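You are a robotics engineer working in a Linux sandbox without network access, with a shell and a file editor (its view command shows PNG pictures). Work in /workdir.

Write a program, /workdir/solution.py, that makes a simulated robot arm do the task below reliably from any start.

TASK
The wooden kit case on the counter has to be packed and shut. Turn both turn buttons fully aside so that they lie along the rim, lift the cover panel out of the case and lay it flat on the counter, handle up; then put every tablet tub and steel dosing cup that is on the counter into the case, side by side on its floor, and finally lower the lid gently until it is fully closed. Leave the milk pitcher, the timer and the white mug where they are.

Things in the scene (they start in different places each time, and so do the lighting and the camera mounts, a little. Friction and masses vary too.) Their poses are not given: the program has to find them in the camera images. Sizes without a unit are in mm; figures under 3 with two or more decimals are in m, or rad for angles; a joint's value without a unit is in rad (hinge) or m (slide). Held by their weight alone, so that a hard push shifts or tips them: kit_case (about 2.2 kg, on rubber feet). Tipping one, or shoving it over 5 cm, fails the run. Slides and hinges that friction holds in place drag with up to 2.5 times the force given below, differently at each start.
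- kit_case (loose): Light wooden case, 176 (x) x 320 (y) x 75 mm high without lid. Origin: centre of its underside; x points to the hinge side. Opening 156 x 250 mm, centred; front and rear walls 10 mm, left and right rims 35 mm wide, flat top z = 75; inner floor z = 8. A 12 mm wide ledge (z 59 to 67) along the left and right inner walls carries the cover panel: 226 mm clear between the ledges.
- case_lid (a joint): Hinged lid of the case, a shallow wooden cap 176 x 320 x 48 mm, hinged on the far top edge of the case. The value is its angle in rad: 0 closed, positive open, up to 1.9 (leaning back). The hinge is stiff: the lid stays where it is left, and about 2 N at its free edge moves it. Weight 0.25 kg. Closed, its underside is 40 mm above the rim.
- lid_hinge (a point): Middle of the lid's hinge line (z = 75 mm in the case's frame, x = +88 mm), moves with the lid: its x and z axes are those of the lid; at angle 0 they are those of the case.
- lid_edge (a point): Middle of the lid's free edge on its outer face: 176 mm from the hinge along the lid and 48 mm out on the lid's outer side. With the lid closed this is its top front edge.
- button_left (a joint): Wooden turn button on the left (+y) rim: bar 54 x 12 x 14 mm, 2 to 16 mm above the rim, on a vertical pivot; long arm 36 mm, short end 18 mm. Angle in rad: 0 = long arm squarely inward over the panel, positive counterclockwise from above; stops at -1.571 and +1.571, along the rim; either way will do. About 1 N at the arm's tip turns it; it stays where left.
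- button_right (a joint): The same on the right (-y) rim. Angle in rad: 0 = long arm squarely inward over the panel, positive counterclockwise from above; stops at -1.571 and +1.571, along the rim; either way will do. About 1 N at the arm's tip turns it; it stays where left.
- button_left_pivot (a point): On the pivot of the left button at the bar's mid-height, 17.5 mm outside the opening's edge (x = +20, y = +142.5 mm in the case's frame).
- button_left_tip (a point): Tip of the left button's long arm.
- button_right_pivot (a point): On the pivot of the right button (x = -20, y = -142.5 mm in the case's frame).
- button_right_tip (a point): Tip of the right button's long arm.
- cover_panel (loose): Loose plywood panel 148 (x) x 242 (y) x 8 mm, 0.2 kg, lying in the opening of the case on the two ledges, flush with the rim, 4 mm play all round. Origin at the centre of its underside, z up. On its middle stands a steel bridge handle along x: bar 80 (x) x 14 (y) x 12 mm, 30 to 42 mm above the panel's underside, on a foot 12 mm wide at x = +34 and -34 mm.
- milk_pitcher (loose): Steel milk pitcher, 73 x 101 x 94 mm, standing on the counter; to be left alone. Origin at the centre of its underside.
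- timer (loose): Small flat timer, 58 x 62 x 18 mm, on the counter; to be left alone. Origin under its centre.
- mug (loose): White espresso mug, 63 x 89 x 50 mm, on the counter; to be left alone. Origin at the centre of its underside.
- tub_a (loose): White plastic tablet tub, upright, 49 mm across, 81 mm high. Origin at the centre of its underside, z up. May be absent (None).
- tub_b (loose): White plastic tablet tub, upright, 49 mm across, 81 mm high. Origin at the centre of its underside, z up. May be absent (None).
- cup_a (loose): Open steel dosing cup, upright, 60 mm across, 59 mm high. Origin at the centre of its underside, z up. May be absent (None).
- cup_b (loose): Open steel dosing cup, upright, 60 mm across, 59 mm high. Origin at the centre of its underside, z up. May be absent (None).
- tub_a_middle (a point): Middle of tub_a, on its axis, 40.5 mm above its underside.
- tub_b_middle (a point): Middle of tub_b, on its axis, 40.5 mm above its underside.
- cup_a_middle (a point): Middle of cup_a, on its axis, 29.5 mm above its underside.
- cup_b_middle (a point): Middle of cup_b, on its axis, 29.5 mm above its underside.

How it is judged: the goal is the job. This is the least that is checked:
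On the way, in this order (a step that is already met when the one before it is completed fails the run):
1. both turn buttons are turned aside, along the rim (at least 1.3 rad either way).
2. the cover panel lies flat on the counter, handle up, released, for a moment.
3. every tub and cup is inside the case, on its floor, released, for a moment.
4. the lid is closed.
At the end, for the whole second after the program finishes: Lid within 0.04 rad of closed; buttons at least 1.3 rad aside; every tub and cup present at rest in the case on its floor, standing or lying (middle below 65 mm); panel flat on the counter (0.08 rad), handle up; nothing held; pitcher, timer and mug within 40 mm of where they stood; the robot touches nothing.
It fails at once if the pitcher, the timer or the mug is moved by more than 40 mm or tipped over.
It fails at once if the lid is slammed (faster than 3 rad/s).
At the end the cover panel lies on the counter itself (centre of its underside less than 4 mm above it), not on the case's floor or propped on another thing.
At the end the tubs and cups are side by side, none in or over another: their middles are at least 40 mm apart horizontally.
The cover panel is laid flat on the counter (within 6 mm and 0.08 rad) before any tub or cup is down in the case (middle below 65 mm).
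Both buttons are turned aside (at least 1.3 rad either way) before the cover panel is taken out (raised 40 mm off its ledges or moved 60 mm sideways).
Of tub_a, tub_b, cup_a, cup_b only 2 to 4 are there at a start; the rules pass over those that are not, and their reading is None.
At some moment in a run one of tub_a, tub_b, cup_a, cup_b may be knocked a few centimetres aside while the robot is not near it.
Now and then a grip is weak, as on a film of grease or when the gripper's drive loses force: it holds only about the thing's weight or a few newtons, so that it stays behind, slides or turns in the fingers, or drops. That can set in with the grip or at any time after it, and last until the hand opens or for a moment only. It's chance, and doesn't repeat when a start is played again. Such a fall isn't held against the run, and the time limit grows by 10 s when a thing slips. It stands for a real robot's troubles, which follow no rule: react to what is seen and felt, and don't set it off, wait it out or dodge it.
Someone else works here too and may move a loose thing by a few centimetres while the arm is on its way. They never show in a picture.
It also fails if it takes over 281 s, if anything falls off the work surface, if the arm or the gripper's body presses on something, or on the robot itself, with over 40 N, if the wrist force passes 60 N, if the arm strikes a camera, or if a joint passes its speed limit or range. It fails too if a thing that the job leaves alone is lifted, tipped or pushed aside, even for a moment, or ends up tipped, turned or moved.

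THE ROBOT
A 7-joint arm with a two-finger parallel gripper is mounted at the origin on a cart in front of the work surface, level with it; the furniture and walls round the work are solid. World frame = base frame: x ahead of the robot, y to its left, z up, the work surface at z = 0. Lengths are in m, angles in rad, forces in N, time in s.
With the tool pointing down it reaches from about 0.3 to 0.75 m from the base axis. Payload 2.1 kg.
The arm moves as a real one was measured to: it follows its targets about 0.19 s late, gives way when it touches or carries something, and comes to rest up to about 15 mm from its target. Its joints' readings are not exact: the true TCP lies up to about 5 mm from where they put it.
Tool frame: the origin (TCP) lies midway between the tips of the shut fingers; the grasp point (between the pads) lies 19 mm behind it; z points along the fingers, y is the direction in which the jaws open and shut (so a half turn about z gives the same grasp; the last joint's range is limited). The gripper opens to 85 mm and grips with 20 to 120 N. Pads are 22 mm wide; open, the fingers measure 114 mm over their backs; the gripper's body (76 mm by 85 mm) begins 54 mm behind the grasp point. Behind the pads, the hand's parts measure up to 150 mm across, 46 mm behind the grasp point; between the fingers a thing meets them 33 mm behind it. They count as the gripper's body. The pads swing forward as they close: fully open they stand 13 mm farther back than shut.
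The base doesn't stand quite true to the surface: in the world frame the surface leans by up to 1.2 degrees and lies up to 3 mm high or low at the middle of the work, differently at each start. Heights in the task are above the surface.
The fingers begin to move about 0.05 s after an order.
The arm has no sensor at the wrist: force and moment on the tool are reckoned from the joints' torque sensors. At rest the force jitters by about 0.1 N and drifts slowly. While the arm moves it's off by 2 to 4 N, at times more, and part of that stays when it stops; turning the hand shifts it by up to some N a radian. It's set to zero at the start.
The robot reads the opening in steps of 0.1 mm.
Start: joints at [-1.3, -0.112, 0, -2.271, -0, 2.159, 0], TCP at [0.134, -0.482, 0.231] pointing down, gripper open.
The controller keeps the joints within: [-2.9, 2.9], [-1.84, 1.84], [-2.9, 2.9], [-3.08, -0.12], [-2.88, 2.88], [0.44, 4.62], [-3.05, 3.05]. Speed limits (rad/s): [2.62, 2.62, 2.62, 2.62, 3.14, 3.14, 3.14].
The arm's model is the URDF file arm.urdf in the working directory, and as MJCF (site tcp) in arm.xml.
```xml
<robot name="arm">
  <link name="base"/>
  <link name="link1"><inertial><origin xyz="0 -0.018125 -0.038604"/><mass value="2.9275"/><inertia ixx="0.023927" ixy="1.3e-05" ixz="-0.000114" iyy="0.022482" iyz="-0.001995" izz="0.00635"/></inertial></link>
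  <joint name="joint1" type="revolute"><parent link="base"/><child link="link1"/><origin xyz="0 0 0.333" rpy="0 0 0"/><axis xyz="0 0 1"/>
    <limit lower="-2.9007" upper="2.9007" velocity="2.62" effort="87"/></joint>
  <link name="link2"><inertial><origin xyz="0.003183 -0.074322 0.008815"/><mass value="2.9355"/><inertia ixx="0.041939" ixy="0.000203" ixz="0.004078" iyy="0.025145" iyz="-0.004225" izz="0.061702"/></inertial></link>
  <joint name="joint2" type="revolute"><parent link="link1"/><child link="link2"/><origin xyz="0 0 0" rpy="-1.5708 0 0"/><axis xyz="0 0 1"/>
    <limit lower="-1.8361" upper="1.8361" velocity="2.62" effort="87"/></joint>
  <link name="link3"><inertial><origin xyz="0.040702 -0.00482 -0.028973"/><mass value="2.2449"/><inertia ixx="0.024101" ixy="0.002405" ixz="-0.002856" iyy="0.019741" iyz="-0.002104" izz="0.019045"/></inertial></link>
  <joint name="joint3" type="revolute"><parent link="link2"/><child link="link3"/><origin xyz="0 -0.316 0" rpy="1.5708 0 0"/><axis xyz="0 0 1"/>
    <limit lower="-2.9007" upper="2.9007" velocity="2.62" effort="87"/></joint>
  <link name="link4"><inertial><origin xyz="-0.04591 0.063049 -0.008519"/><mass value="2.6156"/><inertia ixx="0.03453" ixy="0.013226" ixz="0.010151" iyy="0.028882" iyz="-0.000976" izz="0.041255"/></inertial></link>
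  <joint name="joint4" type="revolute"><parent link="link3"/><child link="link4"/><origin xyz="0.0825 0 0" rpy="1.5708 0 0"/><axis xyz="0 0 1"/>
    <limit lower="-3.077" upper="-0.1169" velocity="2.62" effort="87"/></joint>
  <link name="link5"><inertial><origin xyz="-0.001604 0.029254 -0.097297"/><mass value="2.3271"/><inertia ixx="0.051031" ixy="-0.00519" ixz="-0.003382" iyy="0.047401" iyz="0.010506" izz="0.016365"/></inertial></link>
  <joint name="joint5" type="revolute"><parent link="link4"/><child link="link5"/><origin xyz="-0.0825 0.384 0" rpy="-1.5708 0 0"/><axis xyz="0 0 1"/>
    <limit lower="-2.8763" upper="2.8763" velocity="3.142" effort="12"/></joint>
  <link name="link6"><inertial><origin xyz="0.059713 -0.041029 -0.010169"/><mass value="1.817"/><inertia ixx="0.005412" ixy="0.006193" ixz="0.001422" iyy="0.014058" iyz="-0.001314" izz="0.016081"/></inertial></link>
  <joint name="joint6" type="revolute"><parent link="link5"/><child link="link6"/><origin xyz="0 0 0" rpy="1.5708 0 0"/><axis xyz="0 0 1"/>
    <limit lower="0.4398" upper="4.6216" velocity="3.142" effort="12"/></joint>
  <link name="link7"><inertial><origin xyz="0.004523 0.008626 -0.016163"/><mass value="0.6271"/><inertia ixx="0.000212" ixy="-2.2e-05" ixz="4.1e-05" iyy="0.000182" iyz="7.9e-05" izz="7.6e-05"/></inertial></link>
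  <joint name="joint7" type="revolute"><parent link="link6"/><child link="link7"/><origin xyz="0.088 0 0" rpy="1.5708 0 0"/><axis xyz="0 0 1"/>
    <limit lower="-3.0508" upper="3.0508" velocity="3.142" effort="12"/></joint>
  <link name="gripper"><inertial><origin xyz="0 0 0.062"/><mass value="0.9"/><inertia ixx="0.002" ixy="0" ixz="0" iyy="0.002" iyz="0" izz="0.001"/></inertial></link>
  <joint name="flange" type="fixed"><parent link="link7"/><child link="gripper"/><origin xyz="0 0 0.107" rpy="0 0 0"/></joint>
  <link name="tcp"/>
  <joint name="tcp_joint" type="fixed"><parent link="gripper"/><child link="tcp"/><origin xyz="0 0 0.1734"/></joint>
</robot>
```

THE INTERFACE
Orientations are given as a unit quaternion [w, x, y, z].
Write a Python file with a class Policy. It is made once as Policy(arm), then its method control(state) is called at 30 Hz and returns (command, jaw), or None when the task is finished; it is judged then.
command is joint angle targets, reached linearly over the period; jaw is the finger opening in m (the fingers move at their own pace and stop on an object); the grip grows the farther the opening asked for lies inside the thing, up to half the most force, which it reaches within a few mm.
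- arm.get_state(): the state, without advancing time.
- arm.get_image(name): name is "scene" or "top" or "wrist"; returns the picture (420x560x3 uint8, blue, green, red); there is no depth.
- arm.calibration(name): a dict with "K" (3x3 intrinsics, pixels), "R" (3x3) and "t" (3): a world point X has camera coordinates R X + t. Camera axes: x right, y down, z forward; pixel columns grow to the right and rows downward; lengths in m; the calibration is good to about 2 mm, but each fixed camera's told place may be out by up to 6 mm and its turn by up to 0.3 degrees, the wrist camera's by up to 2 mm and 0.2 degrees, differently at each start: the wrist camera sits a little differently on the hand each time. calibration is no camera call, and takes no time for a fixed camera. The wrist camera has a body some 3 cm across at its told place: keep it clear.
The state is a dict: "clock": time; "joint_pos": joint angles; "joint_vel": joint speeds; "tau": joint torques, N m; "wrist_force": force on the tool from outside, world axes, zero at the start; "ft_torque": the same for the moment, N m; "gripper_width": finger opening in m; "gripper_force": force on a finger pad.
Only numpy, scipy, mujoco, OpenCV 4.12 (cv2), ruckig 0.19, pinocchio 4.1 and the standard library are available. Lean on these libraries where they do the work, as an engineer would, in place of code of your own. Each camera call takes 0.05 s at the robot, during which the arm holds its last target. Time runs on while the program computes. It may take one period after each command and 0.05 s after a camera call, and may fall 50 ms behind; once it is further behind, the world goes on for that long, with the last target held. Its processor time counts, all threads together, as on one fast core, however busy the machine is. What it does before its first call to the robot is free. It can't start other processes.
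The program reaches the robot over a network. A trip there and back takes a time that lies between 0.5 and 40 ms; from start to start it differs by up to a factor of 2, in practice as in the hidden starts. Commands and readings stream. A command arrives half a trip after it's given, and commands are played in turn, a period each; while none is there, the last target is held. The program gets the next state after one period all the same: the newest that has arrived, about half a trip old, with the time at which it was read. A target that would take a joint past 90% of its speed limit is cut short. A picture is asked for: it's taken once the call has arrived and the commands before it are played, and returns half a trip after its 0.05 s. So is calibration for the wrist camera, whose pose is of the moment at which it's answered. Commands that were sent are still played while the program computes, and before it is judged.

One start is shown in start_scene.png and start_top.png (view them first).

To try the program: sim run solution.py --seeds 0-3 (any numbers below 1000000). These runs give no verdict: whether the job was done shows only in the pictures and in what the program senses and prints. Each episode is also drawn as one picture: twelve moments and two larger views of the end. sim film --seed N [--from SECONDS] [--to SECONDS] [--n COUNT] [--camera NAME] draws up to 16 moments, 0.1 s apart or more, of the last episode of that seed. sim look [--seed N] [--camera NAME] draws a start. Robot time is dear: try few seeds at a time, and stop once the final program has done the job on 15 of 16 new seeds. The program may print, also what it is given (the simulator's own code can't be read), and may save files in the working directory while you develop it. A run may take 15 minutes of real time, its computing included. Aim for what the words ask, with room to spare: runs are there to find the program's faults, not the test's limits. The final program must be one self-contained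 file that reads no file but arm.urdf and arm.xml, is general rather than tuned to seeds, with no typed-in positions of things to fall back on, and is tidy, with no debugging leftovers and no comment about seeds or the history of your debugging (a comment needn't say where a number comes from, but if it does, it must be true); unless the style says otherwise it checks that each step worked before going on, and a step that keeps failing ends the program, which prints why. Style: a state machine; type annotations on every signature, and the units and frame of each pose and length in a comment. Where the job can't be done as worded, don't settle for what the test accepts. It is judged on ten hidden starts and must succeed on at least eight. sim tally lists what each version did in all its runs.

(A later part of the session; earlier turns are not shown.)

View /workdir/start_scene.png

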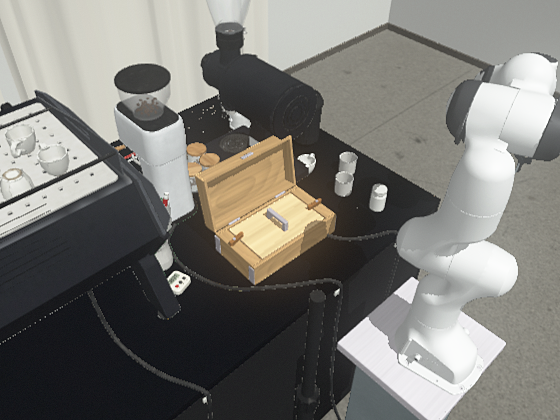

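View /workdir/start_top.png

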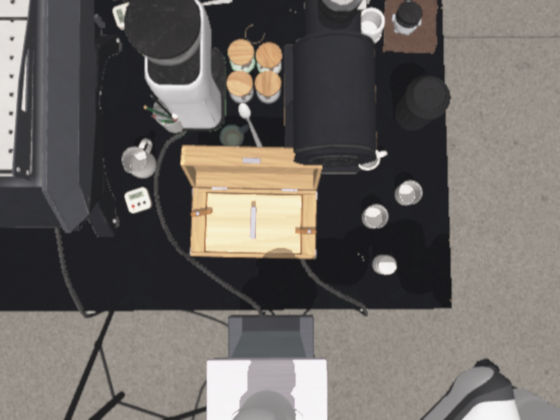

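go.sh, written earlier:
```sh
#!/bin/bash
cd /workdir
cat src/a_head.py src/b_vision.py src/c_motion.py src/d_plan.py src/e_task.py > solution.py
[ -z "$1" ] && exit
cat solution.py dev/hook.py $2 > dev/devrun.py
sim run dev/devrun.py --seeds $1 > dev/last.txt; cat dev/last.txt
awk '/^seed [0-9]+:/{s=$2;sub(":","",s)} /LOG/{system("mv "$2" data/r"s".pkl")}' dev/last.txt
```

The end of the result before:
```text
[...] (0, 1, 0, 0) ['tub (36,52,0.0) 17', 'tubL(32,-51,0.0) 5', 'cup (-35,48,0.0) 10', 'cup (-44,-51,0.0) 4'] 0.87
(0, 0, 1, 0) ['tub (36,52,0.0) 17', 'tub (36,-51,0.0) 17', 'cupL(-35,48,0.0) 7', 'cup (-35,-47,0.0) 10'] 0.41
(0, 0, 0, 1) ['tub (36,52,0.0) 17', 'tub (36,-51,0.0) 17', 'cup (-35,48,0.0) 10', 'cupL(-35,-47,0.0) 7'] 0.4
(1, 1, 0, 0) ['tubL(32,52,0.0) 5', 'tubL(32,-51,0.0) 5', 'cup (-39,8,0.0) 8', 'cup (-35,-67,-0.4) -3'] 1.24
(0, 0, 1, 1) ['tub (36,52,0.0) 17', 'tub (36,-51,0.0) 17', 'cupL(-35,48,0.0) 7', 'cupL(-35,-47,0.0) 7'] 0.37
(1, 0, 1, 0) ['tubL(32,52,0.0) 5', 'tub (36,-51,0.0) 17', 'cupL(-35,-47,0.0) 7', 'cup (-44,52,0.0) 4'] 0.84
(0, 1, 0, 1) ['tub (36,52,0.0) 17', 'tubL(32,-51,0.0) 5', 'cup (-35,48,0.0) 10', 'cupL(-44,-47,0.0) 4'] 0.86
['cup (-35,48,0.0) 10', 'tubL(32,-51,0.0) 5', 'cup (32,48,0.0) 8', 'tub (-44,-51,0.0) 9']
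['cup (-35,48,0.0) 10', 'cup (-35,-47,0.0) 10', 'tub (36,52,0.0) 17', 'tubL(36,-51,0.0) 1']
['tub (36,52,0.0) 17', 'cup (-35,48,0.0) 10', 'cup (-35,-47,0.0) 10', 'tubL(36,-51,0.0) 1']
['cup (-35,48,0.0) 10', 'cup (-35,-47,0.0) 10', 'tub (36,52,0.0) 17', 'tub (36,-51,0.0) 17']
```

```bash
cd /workdir && PYTHONPATH=dev python3 - <<'E'
from ed import ed
ed('d_plan.py', 
("enough) - 0.06 * detour","enough) - 0.03 * detour"),
("""    detour = off_slot(grasp.kind, slots) - 0.01 * slots[:, 1]
""","""    central = np.maximum(0.045 - np.abs(slots[:, 1]), 0.0)      # there it would take up two places
    detour = off_slot(grasp.kind, slots) + 4 * central - 0.01 * slots[:, 1]
"""))
E
dev/go.sh; python3 dev/t_pack.py 2>/dev/null
```

```text
(0, 0, 0, 0) ['tub (36,52,0.0) 17', 'tub (36,-51,0.0) 17', 'cup (-35,48,0.0) 10', 'cup (-35,-47,0.0) 10'] 0.44
(1, 0, 0, 0) ['tubL(32,52,0.0) 5', 'tub (36,-51,0.0) 17', 'cup (-35,-47,0.0) 10', 'cup (-44,52,0.0) 4'] 0.85
(0, 1, 0, 0) ['tub (36,52,0.0) 17', 'tubL(32,-51,0.0) 5', 'cup (-35,48,0.0) 10', 'cup (-44,-51,0.0) 4'] 0.83
(0, 0, 1, 0) ['tub (36,52,0.0) 17', 'tub (36,-51,0.0) 17', 'cupL(-35,48,0.0) 7', 'cup (-35,-47,0.0) 10'] 0.38
(0, 0, 0, 1) ['tub (36,52,0.0) 17', 'tub (36,-51,0.0) 17', 'cup (-35,48,0.0) 10', 'cupL(-35,-47,0.0) 7'] 0.4
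(1, 1, 0, 0) ['tubL(32,52,0.0) 5', 'tubL(32,-51,0.0) 5', 'cup (-44,52,0.0) 4', 'cup (-44,-51,0.0) 4'] 1.24
(0, 0, 1, 1) ['tub (36,52,0.0) 17', 'tub (36,-51,0.0) 17', 'cupL(-35,48,0.0) 7', 'cupL(-35,-47,0.0) 7'] 0.36
(1, 0, 1, 0) ['tubL(32,52,0.0) 5', 'tub (36,-51,0.0) 17', 'cupL(-35,-47,0.0) 7', 'cup (-44,52,0.0) 4'] 0.85
(0, 1, 0, 1) ['tub (36,52,0.0) 17', 'tubL(32,-51,0.0) 5', 'cup (-35,48,0.0) 10', 'cupL(-44,-47,0.0) 4'] 0.83
['cup (-35,48,0.0) 10', 'tubL(32,-51,0.0) 5', 'cup (32,48,0.0) 8', 'tub (-44,-51,0.0) 9']
['cup (-35,48,0.0) 10', 'cup (-35,-47,0.0) 10', 'tub (36,52,0.0) 17', 'tubL(36,-51,0.0) 1']
['tub (36,52,0.0) 17', 'cup (-35,48,0.0) 10', 'cup (-35,-47,0.0) 10', 'tubL(36,-51,0.0) 1']
['cup (-35,48,0.0) 10', 'cup (-35,-47,0.0) 10', 'tub (36,52,0.0) 17', 'tub (36,-51,0.0) 17']
```

```bash
cd /workdir && python3 - <<'E'
import ast,re,collections
src=open('solution.py').read(); t=ast.parse(src)
for n in ast.walk(t):
    if isinstance(n,ast.FunctionDef):
        if n.returns is None or any(a.annotation is None and a.arg!='self' for a in n.args.args): print('unannot',n.name)
        if not ast.get_docstring(n): print('nodoc',n.name,n.lineno)
c=collections.Counter(re.findall(r'[A-Za-z_]\w*',src))
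names=set()
for n in ast.walk(t):
    if isinstance(n,(ast.FunctionDef,ast.ClassDef)): names.add(n.name)
    if isinstance(n,ast.Name) and isinstance(n.ctx,ast.Store): names.add(n.id)
    if isinstance(n,ast.Attribute) and isinstance(n.ctx,ast.Store): names.add(n.attr)
    if isinstance(n,ast.alias): names.add(n.asname or n.name)
print('once',[n for n in names if c[n]<2])
print('maxlen',max(map(len,src.splitlines())),[(i+1,len(l)) for i,l in enumerate(src.splitlines()) if len(l)>110])
print(re.findall(r'.*(?:seed|debug|TODO).*',src))
E
sim run solution.py --seeds 100-103
```

```text
nodoc upright 116
nodoc colour 192
nodoc match 303
nodoc residuals 319
nodoc bar 377
nodoc __init__ 535
nodoc sense 546
nodoc wait 622
nodoc room 794
nodoc __init__ 916
nodoc __init__ 922
nodoc control 937
nodoc report 967
nodoc cramped 1060
nodoc attempt 1080
nodoc behind 1220
once ['max_velocity', 'target_position', 'Policy', 'annotations', 'max_acceleration', 'current_position', 'max_jerk']
maxlen 114 [(316, 112), (426, 111), (503, 113), (860, 113), (1133, 112), (1242, 111), (1298, 112), (1431, 114), (1516, 113)]
[]
seed 100: ran (100.67 s, 4.34 s of it while the program computed)
  peaks (forces smoothed over 0.04 s; joint_speed as a share of its limit): {'wrist_N': 9.04, 'joint_speed': 0.58}; upsets: ['cup_b knocked at 8.1 s']
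  printed:
       4.6 s  found the case and cup, tub, cup
      22.9 s  buttons at 1.58 and 1.57 rad
      36.0 s  the panel lies flat on the counter
      51.7 s  set a tub down in the case
      67.8 s  set a cup down in the case
      84.5 s  set a cup down in the case
      86.9 s  3 items are in the case, none on the counter
      99.1 s  done: 3 items packed, lid closed
seed 101: ran (103.57 s, 4.43 s of it while the program computed)
  peaks (forces smoothed over 0.04 s; joint_speed as a share of its limit): {'wrist_N': 9.51, 'joint_speed': 0.38}; upsets: ['tub_a knocked at 30.4 s']
  printed:
       4.6 s  found the case and tub, tub, cup
      23.7 s  buttons at 1.57 and 1.57 rad
      37.0 s  the panel lies flat on the counter
      53.7 s  set a tub down in the case
      70.1 s  set a tub down in the case
      86.6 s  set a cup down in the case
      89.0 s  3 items are in the case, none on the counter
     102.0 s  done: 3 items packed, lid closed
seed 102: ran (104.4 s, 4.28 s of it while the program computed)
  peaks (forces smoothed over 0.04 s; joint_speed as a share of its limit): {'wrist_N': 10.77, 'joint_speed': 0.39}; upsets: ['tub_b knocked at 10.8 s', 'tub_a was moved 26 mm at 41.8 s']
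  printed:
       4.7 s  found the case and cup, tub, tub
      24.5 s  buttons at 1.57 and 1.57 rad
      37.7 s  the panel lies flat on the counter
      54.4 s  set a tub down in the case
      71.3 s  set a tub down in the case
      87.3 s  set a cup down in the case
      89.7 s  3 items are in the case, none on the counter
     102.7 s  done: 3 items packed, lid closed
seed 103: ran (102.67 s, 5.03 s of it while the program computed)
  peaks (forces smoothed over 0.04 s; joint_speed as a share of its limit): {'wrist_N': 12.29, 'joint_speed': 0.39}; upsets: ['cup_a knocked at 23.4 s', 'tub_b was moved 18 mm at 40.8 s']
  printed:
       4.5 s  found the case and cup, cup, tub
      23.6 s  buttons at 1.57 and 1.57 rad
      36.7 s  the panel lies flat on the counter
      52.8 s  set a tub down in the case
      69.4 s  set a cup down in the case
      86.4 s  set a cup down in the case
      88.8 s  3 items are in the case, none on the counter
     101.0 s  done: 3 items packed, lid closed
seed 100 drawn, picture: /workdir/pics/film_53_100.png
seed 101 drawn, picture: /workdir/pics/film_53_101.png
seed 102 drawn, picture: /workdir/pics/film_53_102.png
seed 103 drawn, picture: /workdir/pics/film_53_103.png
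4 run
```

View /workdir/pics/film_53_103.png

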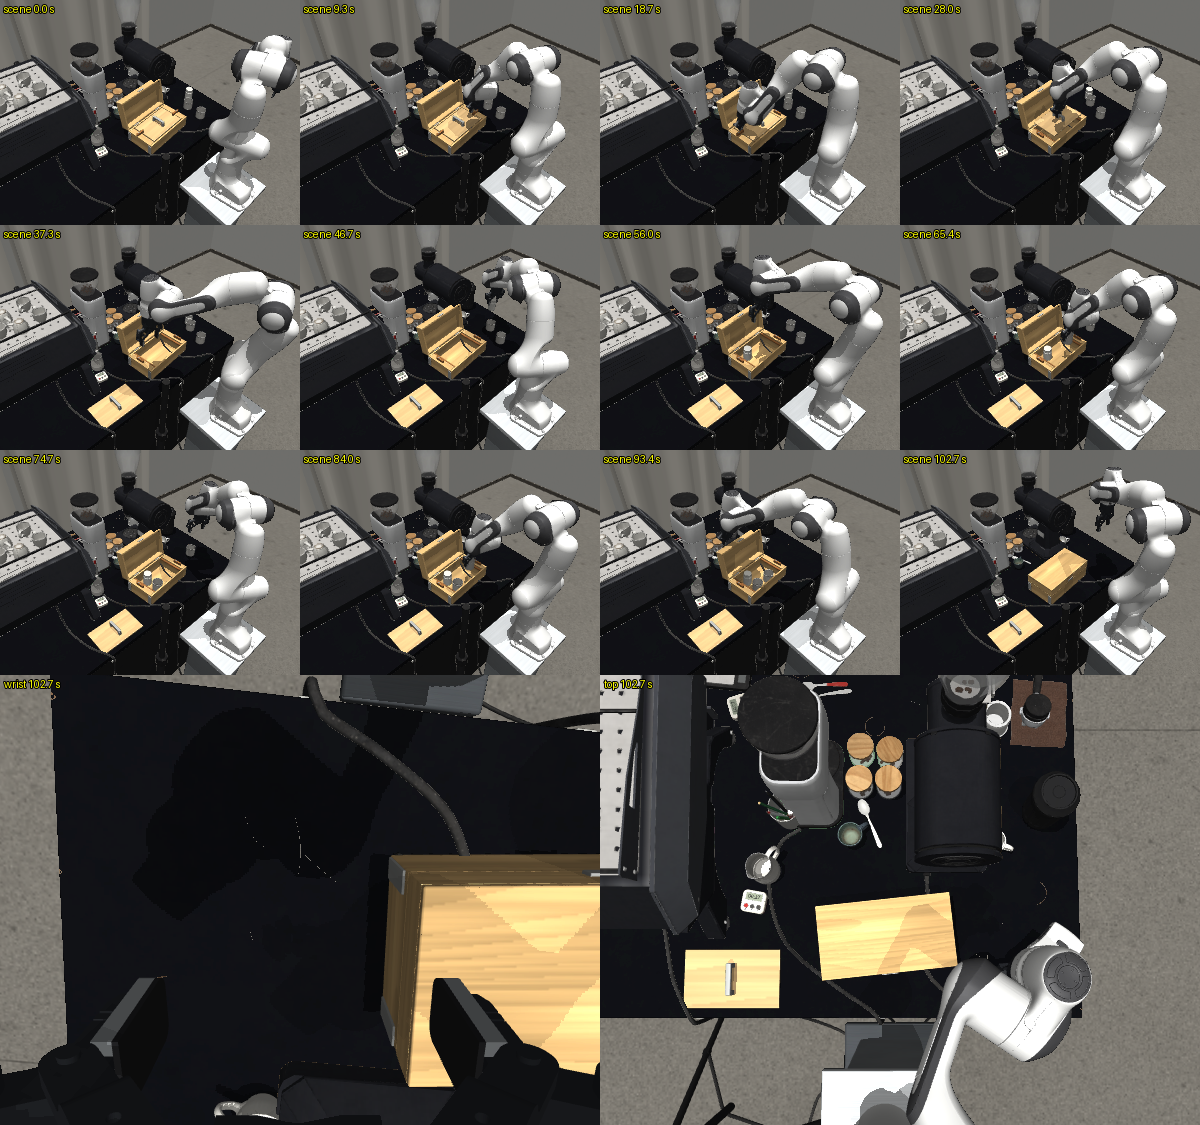

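```bash
cd /workdir && for s in 104-107 108-111 112-115; do sim run solution.py --seeds $s; done 2>&1 | tee dev/final.txt
```

```text
seed 104: ran (116.07 s, 5.7 s of it while the program computed)
  peaks (forces smoothed over 0.04 s; joint_speed as a share of its limit): {'wrist_N': 9.4, 'joint_speed': 0.4}; upsets: ['tub_a knocked at 29.1 s']
  printed:
       7.1 s  found the case and cup, cup, tub
      27.0 s  buttons at 1.57 and 1.57 rad
      39.9 s  the panel lies flat on the counter
      56.1 s  set a tub down in the case
      71.5 s  set a cup down in the case
      81.7 s  STOW_ITEM: the grip weakened
      99.9 s  set a cup down in the case
     102.3 s  3 items are in the case, none on the counter
     114.5 s  done: 3 items packed, lid closed
seed 105: ran (110.17 s, 4.62 s of it while the program computed)
  peaks (forces smoothed over 0.04 s; joint_speed as a share of its limit): {'wrist_N': 9.33, 'joint_speed': 0.39}; upsets: ['tub_b knocked at 29.1 s', 'tub_b was moved 29 mm at 41.3 s']
  printed:
       4.8 s  found the case and tub, cup
      24.0 s  buttons at 1.58 and 1.58 rad
      36.8 s  the panel lies flat on the counter
      53.8 s  set a tub down in the case
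      63.8 s  STOW_ITEM: the grip weakened
      75.0 s  STOW_ITEM: the grip weakened
      93.9 s  set a cup down in the case
      96.3 s  2 items are in the case, none on the counter
     108.6 s  done: 2 items packed, lid closed
seed 106: ran (130.8 s, 6.76 s of it while the program computed)
  peaks (forces smoothed over 0.04 s; joint_speed as a share of its limit): {'wrist_N': 9.13, 'joint_speed': 0.39}; upsets: ['tub_b knocked at 48.3 s']
  printed:
       4.5 s  found the case and tub, cup, tub, cup
      24.2 s  buttons at 1.56 and 1.57 rad
      37.3 s  the panel lies flat on the counter
      47.1 s  STOW_ITEM: the grip weakened
      64.5 s  set a tub down in the case
      80.9 s  set a tub down in the case
      97.6 s  set a cup down in the case
     114.6 s  set a cup down in the case
     117.0 s  4 items are in the case, none on the counter
     129.2 s  done: 4 items packed, lid closed
seed 107: ran (119.2 s, 5.7 s of it while the program computed)
  peaks (forces smoothed over 0.04 s; joint_speed as a share of its limit): {'wrist_N': 9.73, 'joint_speed': 0.39}; upsets: ['tub_b knocked at 54.7 s']
  printed:
       4.7 s  found the case and cup, tub, tub, cup
      24.0 s  buttons at 1.56 and 1.57 rad
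      37.4 s  the panel lies flat on the counter
      53.0 s  set a tub down in the case
      69.8 s  set a tub down in the case
      86.5 s  set a cup down in the case
     103.3 s  set a cup down in the case
     105.7 s  4 items are in the case, none on the counter
     117.6 s  done: 4 items packed, lid closed
seed 104 drawn, picture: /workdir/pics/film_57_104.png
seed 105 drawn, picture: /workdir/pics/film_57_105.png
seed 106 drawn, picture: /workdir/pics/film_57_106.png
seed 107 drawn, picture: /workdir/pics/film_57_107.png
4 run
seed 108: ran (120.44 s, 6.17 s of it while the program computed)
  peaks (forces smoothed over 0.04 s; joint_speed as a share of its limit): {'wrist_N': 11.21, 'joint_speed': 0.38}; upsets: ['tub_a was moved 27 mm at 42.6 s', 'tub_b knocked at 55.0 s']
  printed:
       4.8 s  found the case and cup, cup, tub, tub
      23.6 s  buttons at 1.57 and 1.57 rad
      36.9 s  the panel lies flat on the counter
      53.3 s  set a tub down in the case
      70.3 s  set a tub down in the case
      87.3 s  set a cup down in the case
     104.1 s  set a cup down in the case
     106.5 s  4 items are in the case, none on the counter
     118.9 s  done: 4 items packed, lid closed
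seed 109: ran (87.4 s, 3.23 s of it while the program computed)
  peaks (forces smoothed over 0.04 s; joint_speed as a share of its limit): {'wrist_N': 9.02, 'joint_speed': 0.38}
  printed:
       4.7 s  found the case and tub, cup
      24.3 s  buttons at 1.56 and 1.57 rad
      37.4 s  the panel lies flat on the counter
      53.9 s  set a tub down in the case
      71.3 s  set a cup down in the case
      73.7 s  2 items are in the case, none on the counter
      85.8 s  done: 2 items packed, lid closed
seed 110: ran (119.46 s, 6.28 s of it while the program computed)
  peaks (forces smoothed over 0.04 s; joint_speed as a share of its limit): {'wrist_N': 12.1, 'joint_speed': 0.38}; upsets: ['cup_a knocked at 48.8 s']
  printed:
       4.6 s  found the case and cup, tub, cup, tub
      24.3 s  buttons at 1.57 and 1.57 rad
      37.5 s  the panel lies flat on the counter
      53.4 s  set a tub down in the case
      70.3 s  set a tub down in the case
      86.3 s  set a cup down in the case
     103.3 s  set a cup down in the case
     105.7 s  4 items are in the case, none on the counter
     117.9 s  done: 4 items packed, lid closed
seed 111: ran (101.08 s, 4.38 s of it while the program computed)
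  peaks (forces smoothed over 0.04 s; joint_speed as a share of its limit): {'wrist_N': 9.9, 'joint_speed': 0.39}; upsets: ['tub_a knocked at 12.8 s']
  printed:
       4.6 s  found the case and tub, tub, cup
      23.1 s  buttons at 1.57 and 1.56 rad
      36.4 s  the panel lies flat on the counter
      52.0 s  set a tub down in the case
      68.8 s  set a tub down in the case
      85.2 s  set a cup down in the case
      87.6 s  3 items are in the case, none on the counter
      99.4 s  done: 3 items packed, lid closed
seed 108 drawn, picture: /workdir/pics/film_61_108.png
seed 109 drawn, picture: /workdir/pics/film_61_109.png
seed 110 drawn, picture: /workdir/pics/film_61_110.png
seed 111 drawn, picture: /workdir/pics/film_61_111.png
4 run
seed 112: ran (122.62 s, 6.88 s of it while the program computed)
  peaks (forces smoothed over 0.04 s; joint_speed as a share of its limit): {'wrist_N': 11.47, 'joint_speed': 0.39}; upsets: ['tub_a knocked at 56.1 s']
  printed:
       4.7 s  found the case and cup, tub, tub, cup
      24.5 s  buttons at 1.56 and 1.57 rad
      37.5 s  the panel lies flat on the counter
      54.4 s  set a tub down in the case
      71.7 s  set a tub down in the case
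      88.2 s  set a cup down in the case
     106.4 s  set a cup down in the case
     108.8 s  4 items are in the case, none on the counter
     121.0 s  done: 4 items packed, lid closed
seed 113: ran (129.87 s, 6.28 s of it while the program computed)
  peaks (forces smoothed over 0.04 s; joint_speed as a share of its limit): {'wrist_N': 10.55, 'joint_speed': 0.39}
  printed:
       4.5 s  found the case and cup, tub, tub, cup
      24.7 s  buttons at 1.57 and 1.57 rad
      29.5 s  LAY_PANEL: the grip weakened
      33.1 s  CHECK_PANEL: the panel is not flat on the counter
      47.0 s  the panel lies flat on the counter
      63.6 s  set a tub down in the case
      80.2 s  set a tub down in the case
      96.5 s  set a cup down in the case
     113.8 s  set a cup down in the case
     116.2 s  4 items are in the case, none on the counter
     128.3 s  done: 4 items packed, lid closed
seed 114: ran (86.49 s, 3.26 s of it while the program computed)
  peaks (forces smoothed over 0.04 s; joint_speed as a share of its limit): {'wrist_N': 11.2, 'joint_speed': 0.59}; upsets: ['tub_a knocked at 11.4 s']
  printed:
       4.5 s  found the case and tub, cup
      24.2 s  buttons at 1.57 and 1.57 rad
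      37.5 s  the panel lies flat on the counter
      53.5 s  set a tub down in the case
      70.1 s  set a cup down in the case
      72.5 s  2 items are in the case, none on the counter
      84.9 s  done: 2 items packed, lid closed
seed 115: ran (90.05 s, 3.75 s of it while the program computed)
  peaks (forces smoothed over 0.04 s; joint_speed as a share of its limit): {'wrist_N': 9.95, 'joint_speed': 0.45}; upsets: ['tub_a knocked at 34.2 s']
  printed:
       6.9 s  found the case and tub, tub
      26.7 s  buttons at 1.58 and 1.57 rad
      39.8 s  the panel lies flat on the counter
      56.8 s  set a tub down in the case
      73.9 s  set a tub down in the case
      76.3 s  2 items are in the case, none on the counter
      88.4 s  done: 2 items packed, lid closed
seed 112 drawn, picture: /workdir/pics/film_65_112.png
seed 113 drawn, picture: /workdir/pics/film_65_113.png
seed 114 drawn, picture: /workdir/pics/film_65_114.png
seed 115 drawn, picture: /workdir/pics/film_65_115.png
4 run
```

```bash
cd /workdir && python3 - <<'E'
import subprocess,re,cv2,glob,numpy as np
T={100:86.8,101:88.9,102:89.6,103:88.7,104:102.2,105:96.2,106:116.9,107:105.6,108:106.4,109:73.6,110:105.6,111:87.5,112:108.7,113:116.1,114:72.4,115:76.2}
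def film(s,t,cam):
    o=subprocess.run(f'sim film --seed {s} --from {t} --to {t+0.1} --n 1 --camera {cam}',shell=True,capture_output=True,text=True)
    m=re.search(r'/workdir/\S+png',o.stdout+o.stderr)
    if not m: print(o.stdout,o.stderr)
    return cv2.imread(m.group(0))
rows=[]
for s,t in T.items():
    f=cv2.imread(sorted(glob.glob(f'pics/film_*_{s}.png'))[-1])
    a=film(s,0,'top'); b=film(s,t,'wrist')
    if s==100: print(a.shape)
    def crop(i):
        ys,xs=np.nonzero(i.sum(2)); return cv2.resize(i[:ys.max()+1,:xs.max()+1],(440,330))
    r=np.hstack([crop(a),crop(b),cv2.resize(f[675:,:600],(440,330)),cv2.resize(f[675:,600:],(440,330))])
    cv2.putText(r,str(s),(5,50),0,1,(0,255,0),2); rows.append(r)
for k in range(4): cv2.imwrite(f'pics/final{k}.png',np.vstack(rows[4*k:4*k+4]))
E
```

```text
(450, 1200, 3)
```

View /workdir/pics/final0.png

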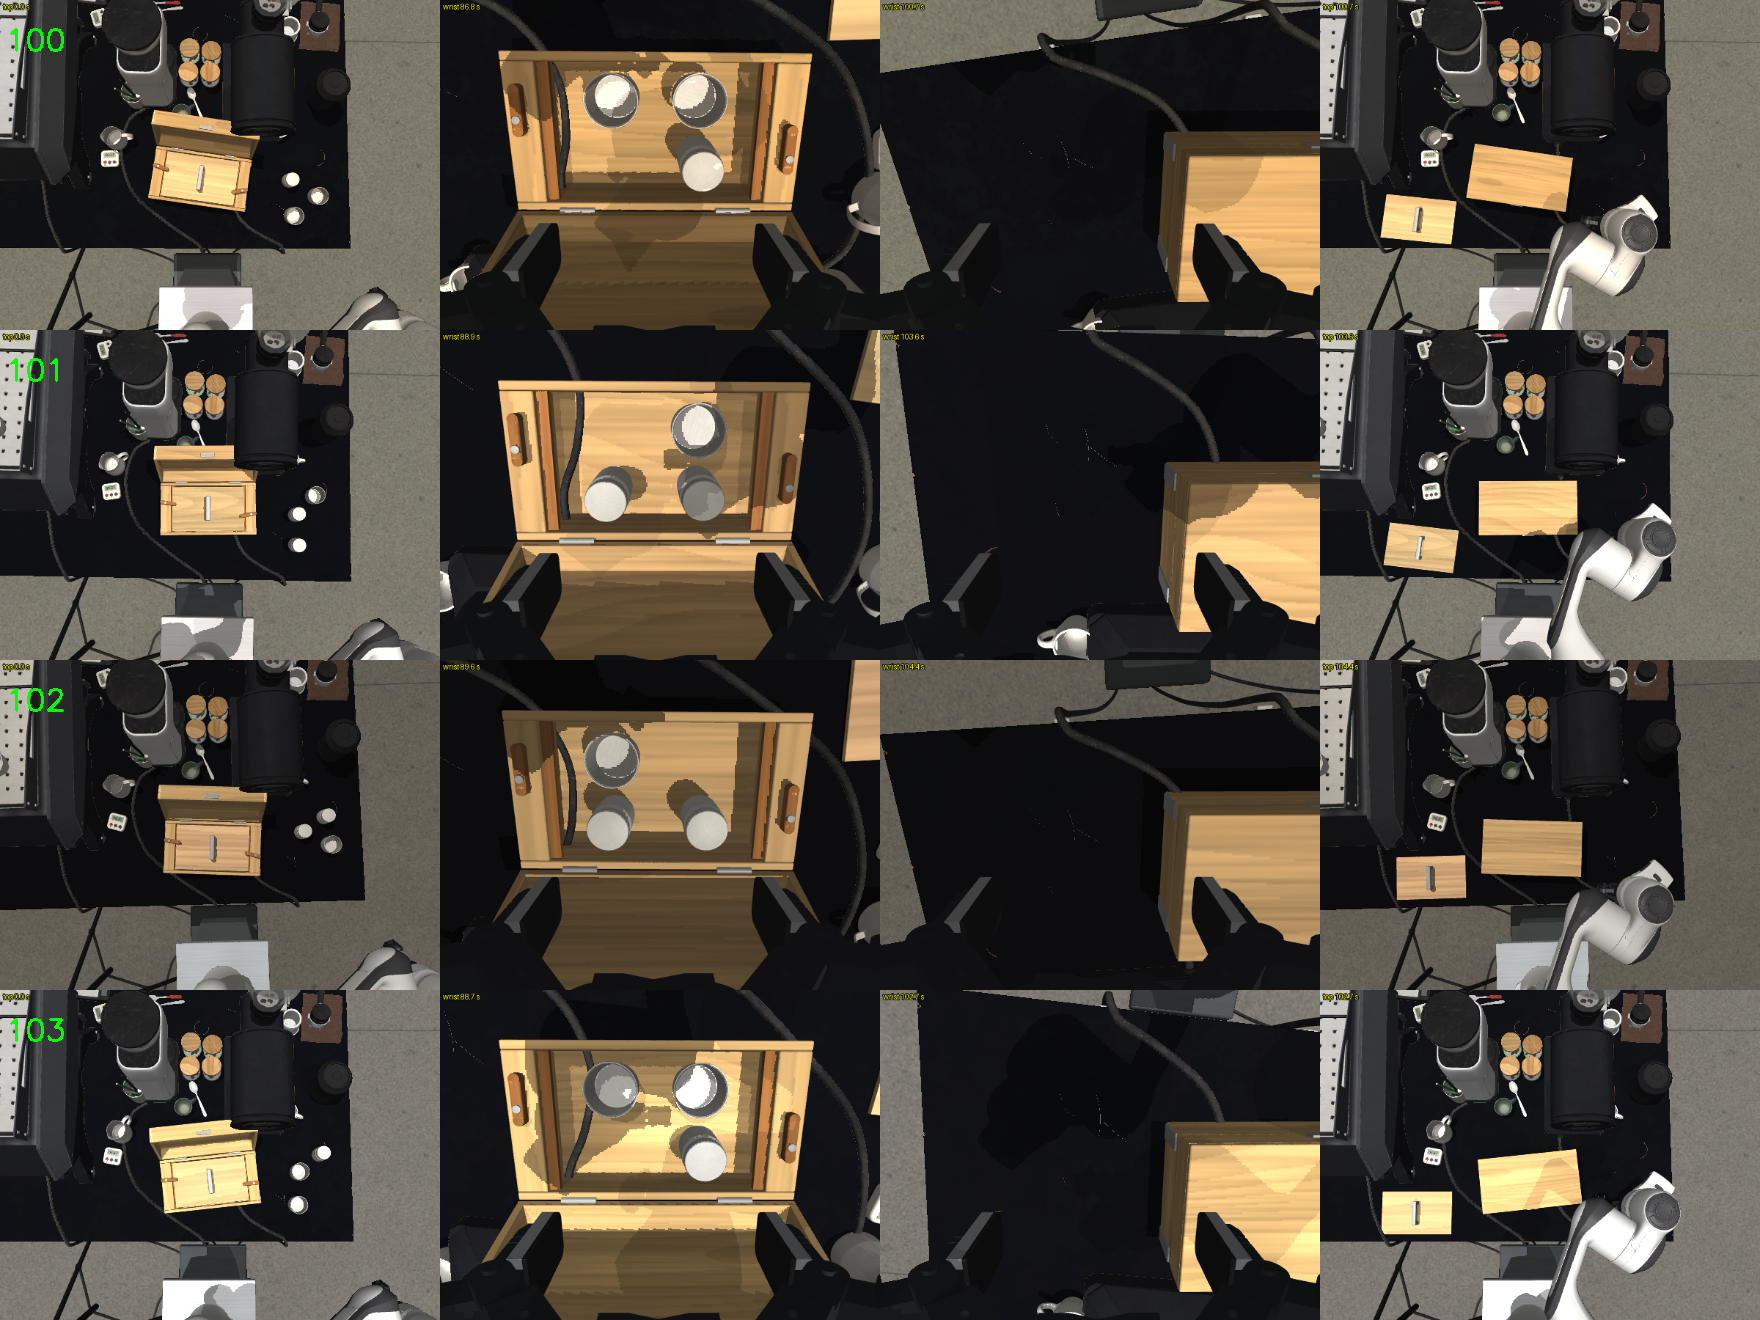

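View /workdir/pics/final1.png

View /workdir/pics/final2.png

View /workdir/pics/final3.png

```bash
cd /workdir && sim tally | tail -40; cat src/a_head.py src/b_vision.py src/c_motion.py src/d_plan.py src/e_task.py | cmp - solution.py && echo same
```

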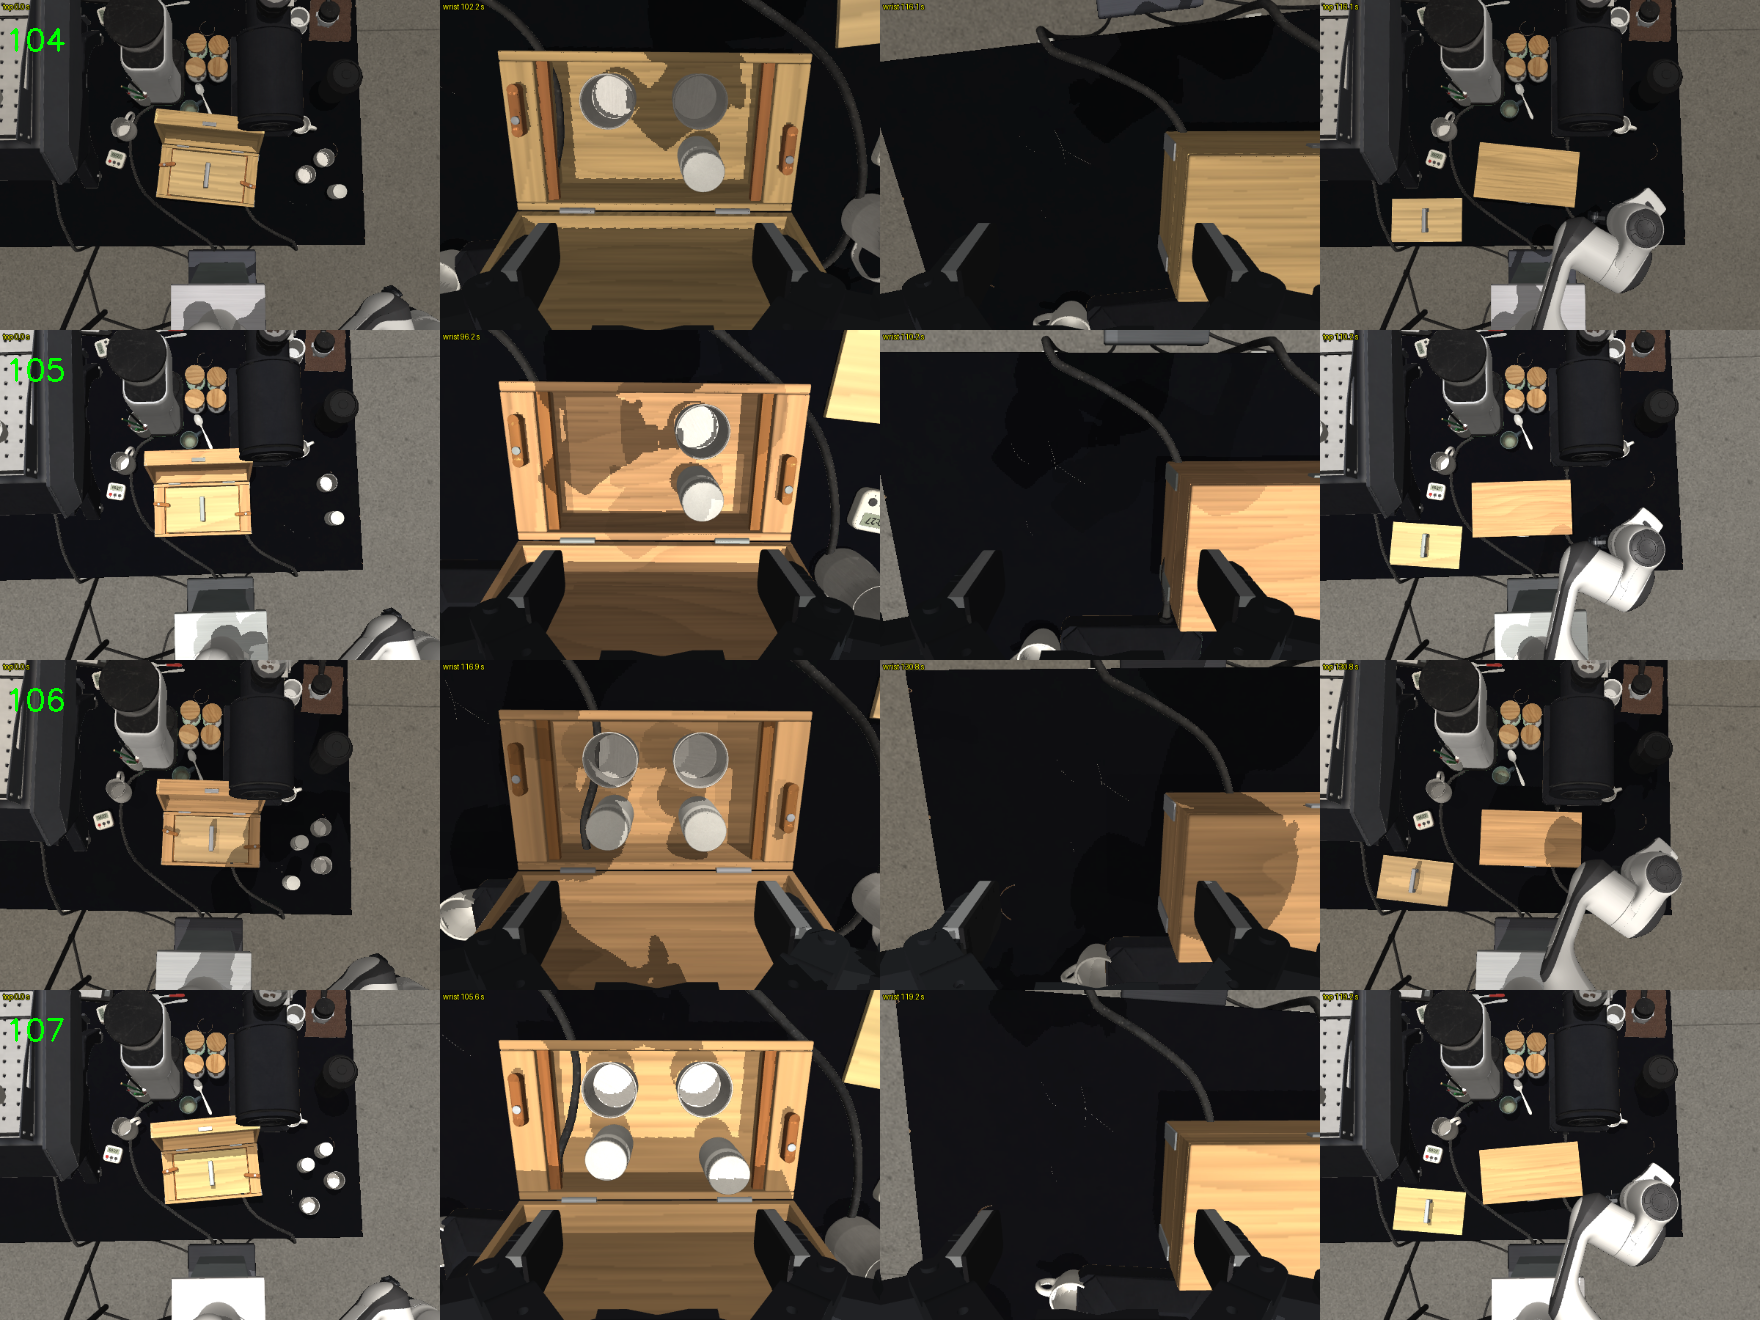

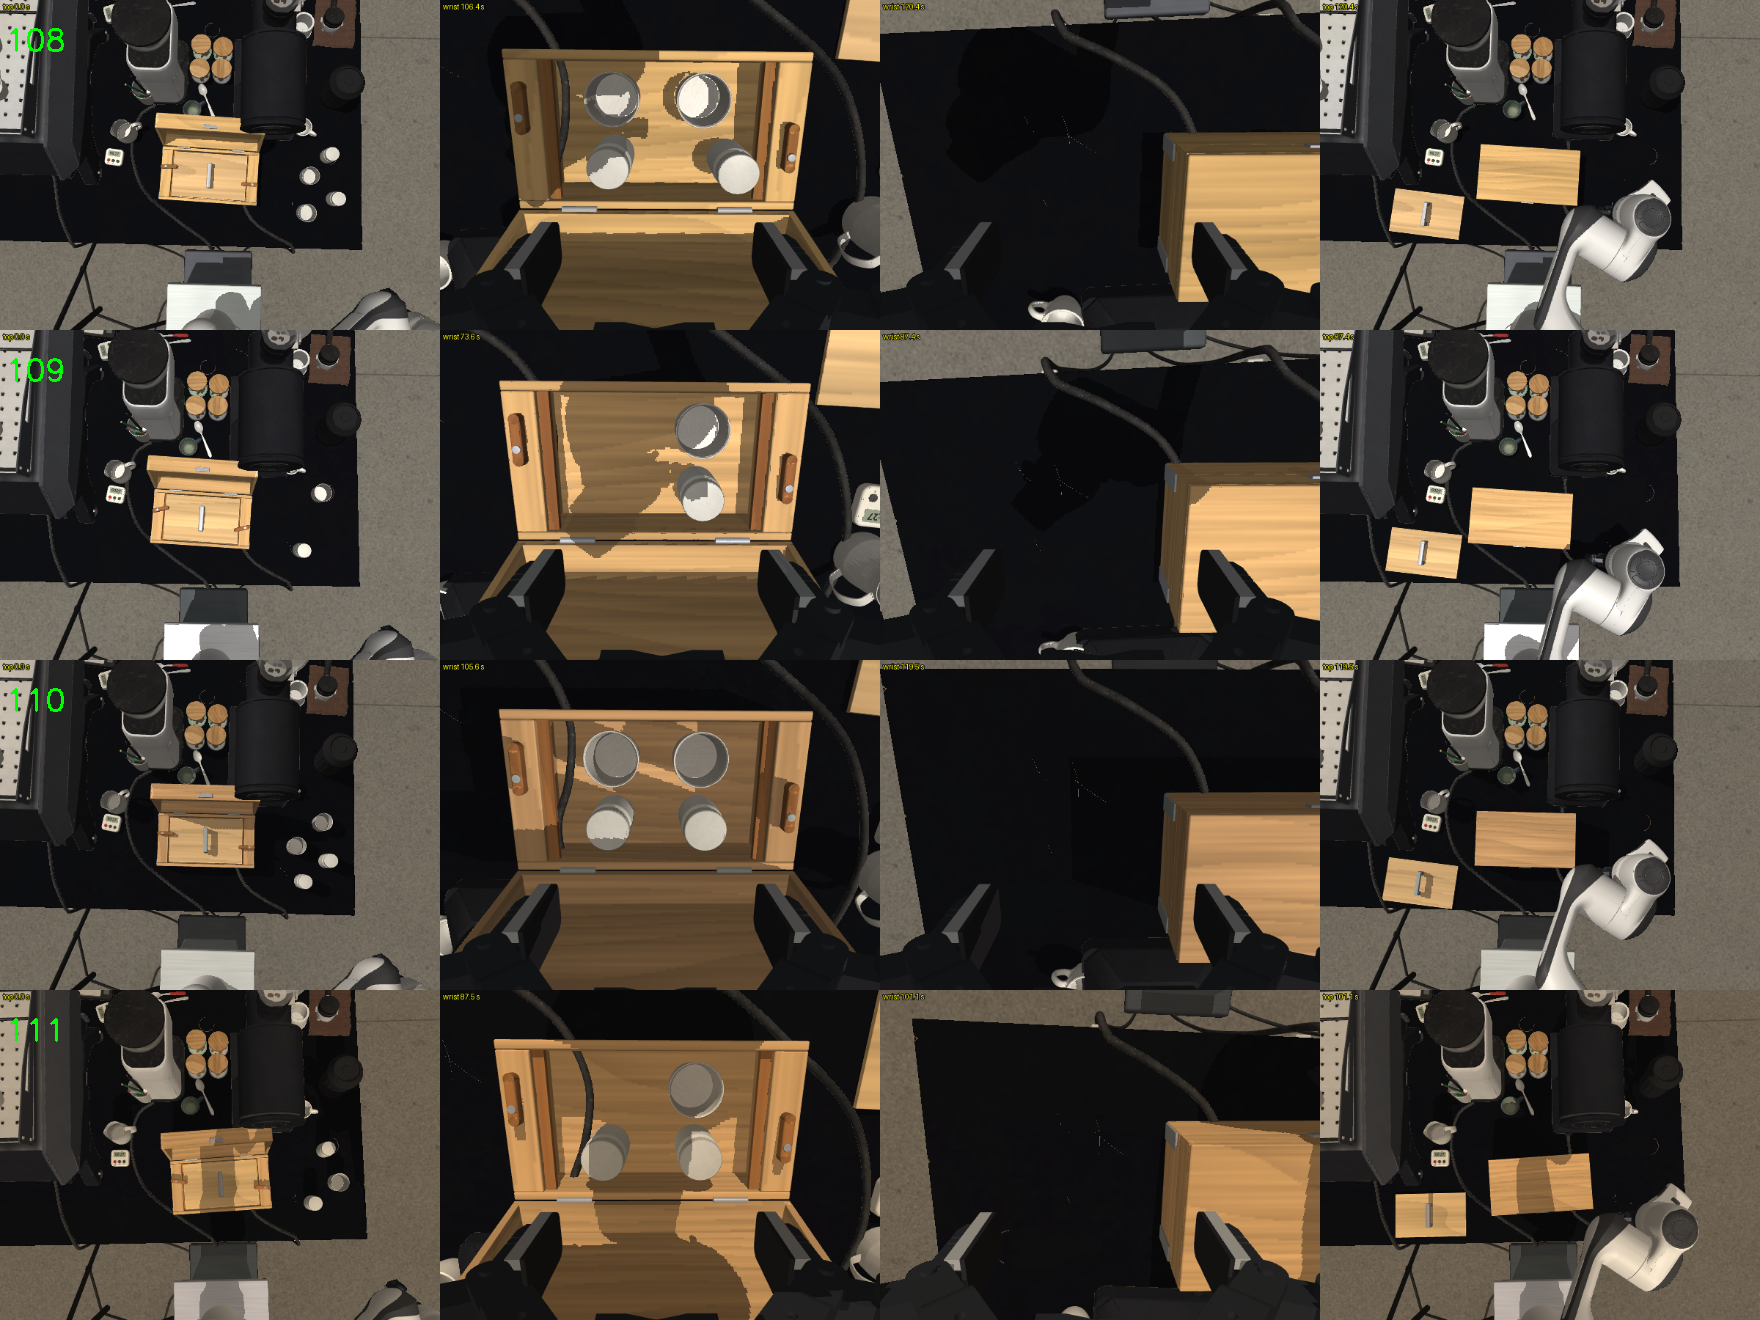

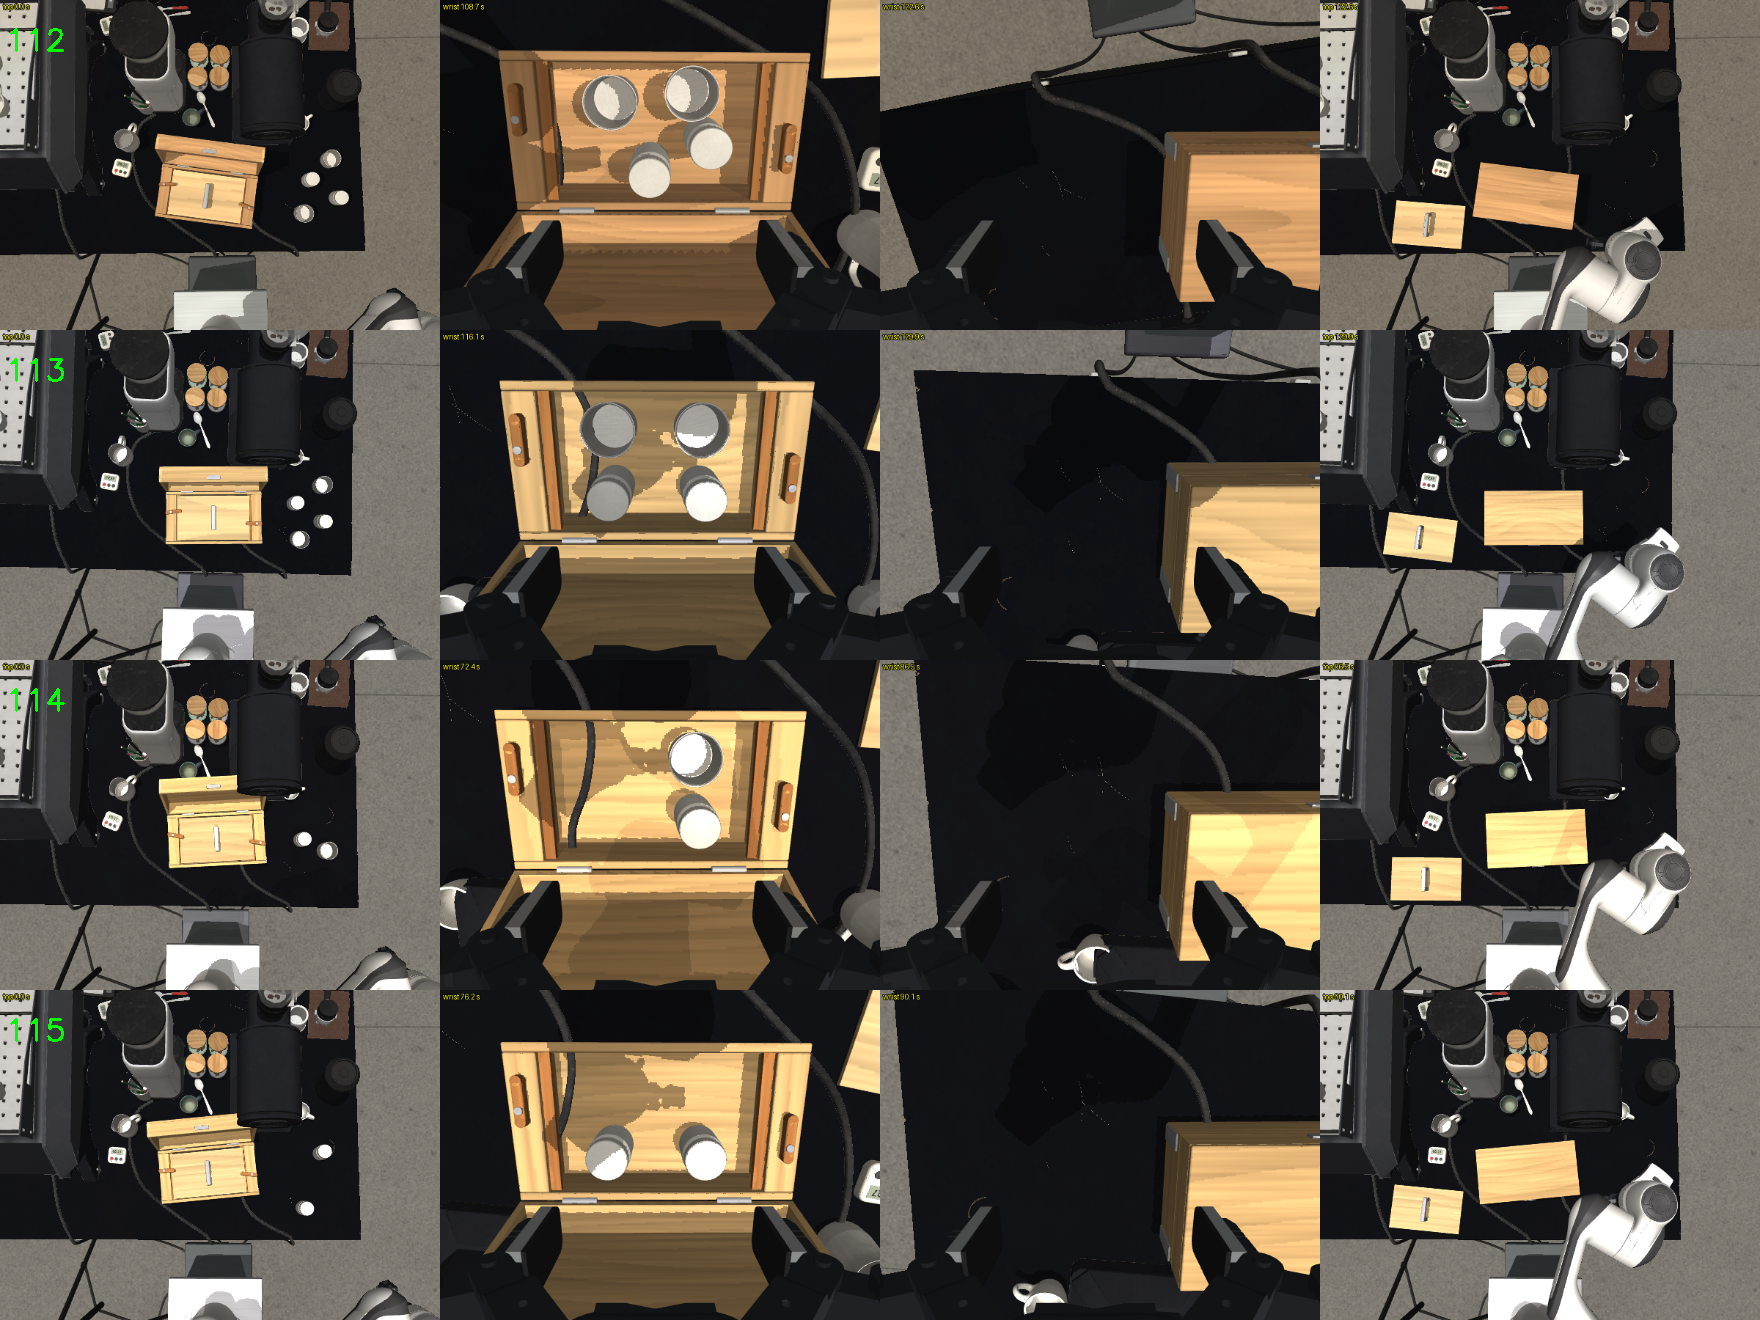

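```text
versions 1-3: 16 runs
version 4, dev/probe2.py: 2 runs, on seeds 7-8; peak wrist force 3 N, highest fall 0 mm, largest shift of a thing to be left alone 0 mm
version 5, dev/probe2.py: 2 runs, on seeds 5-6; peak wrist force 1 N, highest fall 0 mm, largest shift of a thing to be left alone 0 mm
version 6, dev/devrun.py: 1 runs, on seeds 0; peak wrist force 16 N, highest fall 0 mm, largest shift of a thing to be left alone 0 mm
version 7, dev/devrun.py: 1 runs, on seeds 0; peak wrist force 12 N, highest fall 0 mm, largest shift of a thing to be left alone 0 mm
version 8, dev/devrun.py: 4 runs, on seeds 1-4; peak wrist force 16 N, highest fall 0 mm, largest shift of a thing to be left alone 0 mm
version 9, dev/devrun.py: 4 runs, on seeds 5-8; peak wrist force 17 N, highest fall 0 mm, largest shift of a thing to be left alone 0 mm
version 10, dev/devrun.py: 3 runs, on seeds 5-7; peak wrist force 11 N, highest fall 0 mm, largest shift of a thing to be left alone 0 mm
version 11, dev/devrun.py: 4 runs, on seeds 9-12; peak wrist force 19 N, highest fall 79 mm, largest shift of a thing to be left alone 18 mm
version 12, dev/devrun.py: 4 runs, on seeds 12-15; peak wrist force 17 N, highest fall 83 mm, largest shift of a thing to be left alone 0 mm
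version 13, dev/devrun.py: 4 runs, on seeds 13,16-18; peak wrist force 18 N, highest fall 771 mm, largest shift of a thing to be left alone 0 mm
version 14, dev/devrun.py: 4 runs, on seeds 13,16,19-20; peak wrist force 22 N, highest fall 93 mm, largest shift of a thing to be left alone 0 mm
version 15, solution.py as it stands: 16 runs, on seeds 100-115; peak wrist force 12 N, highest fall 0 mm, largest shift of a thing to be left alone 0 mm
same
```

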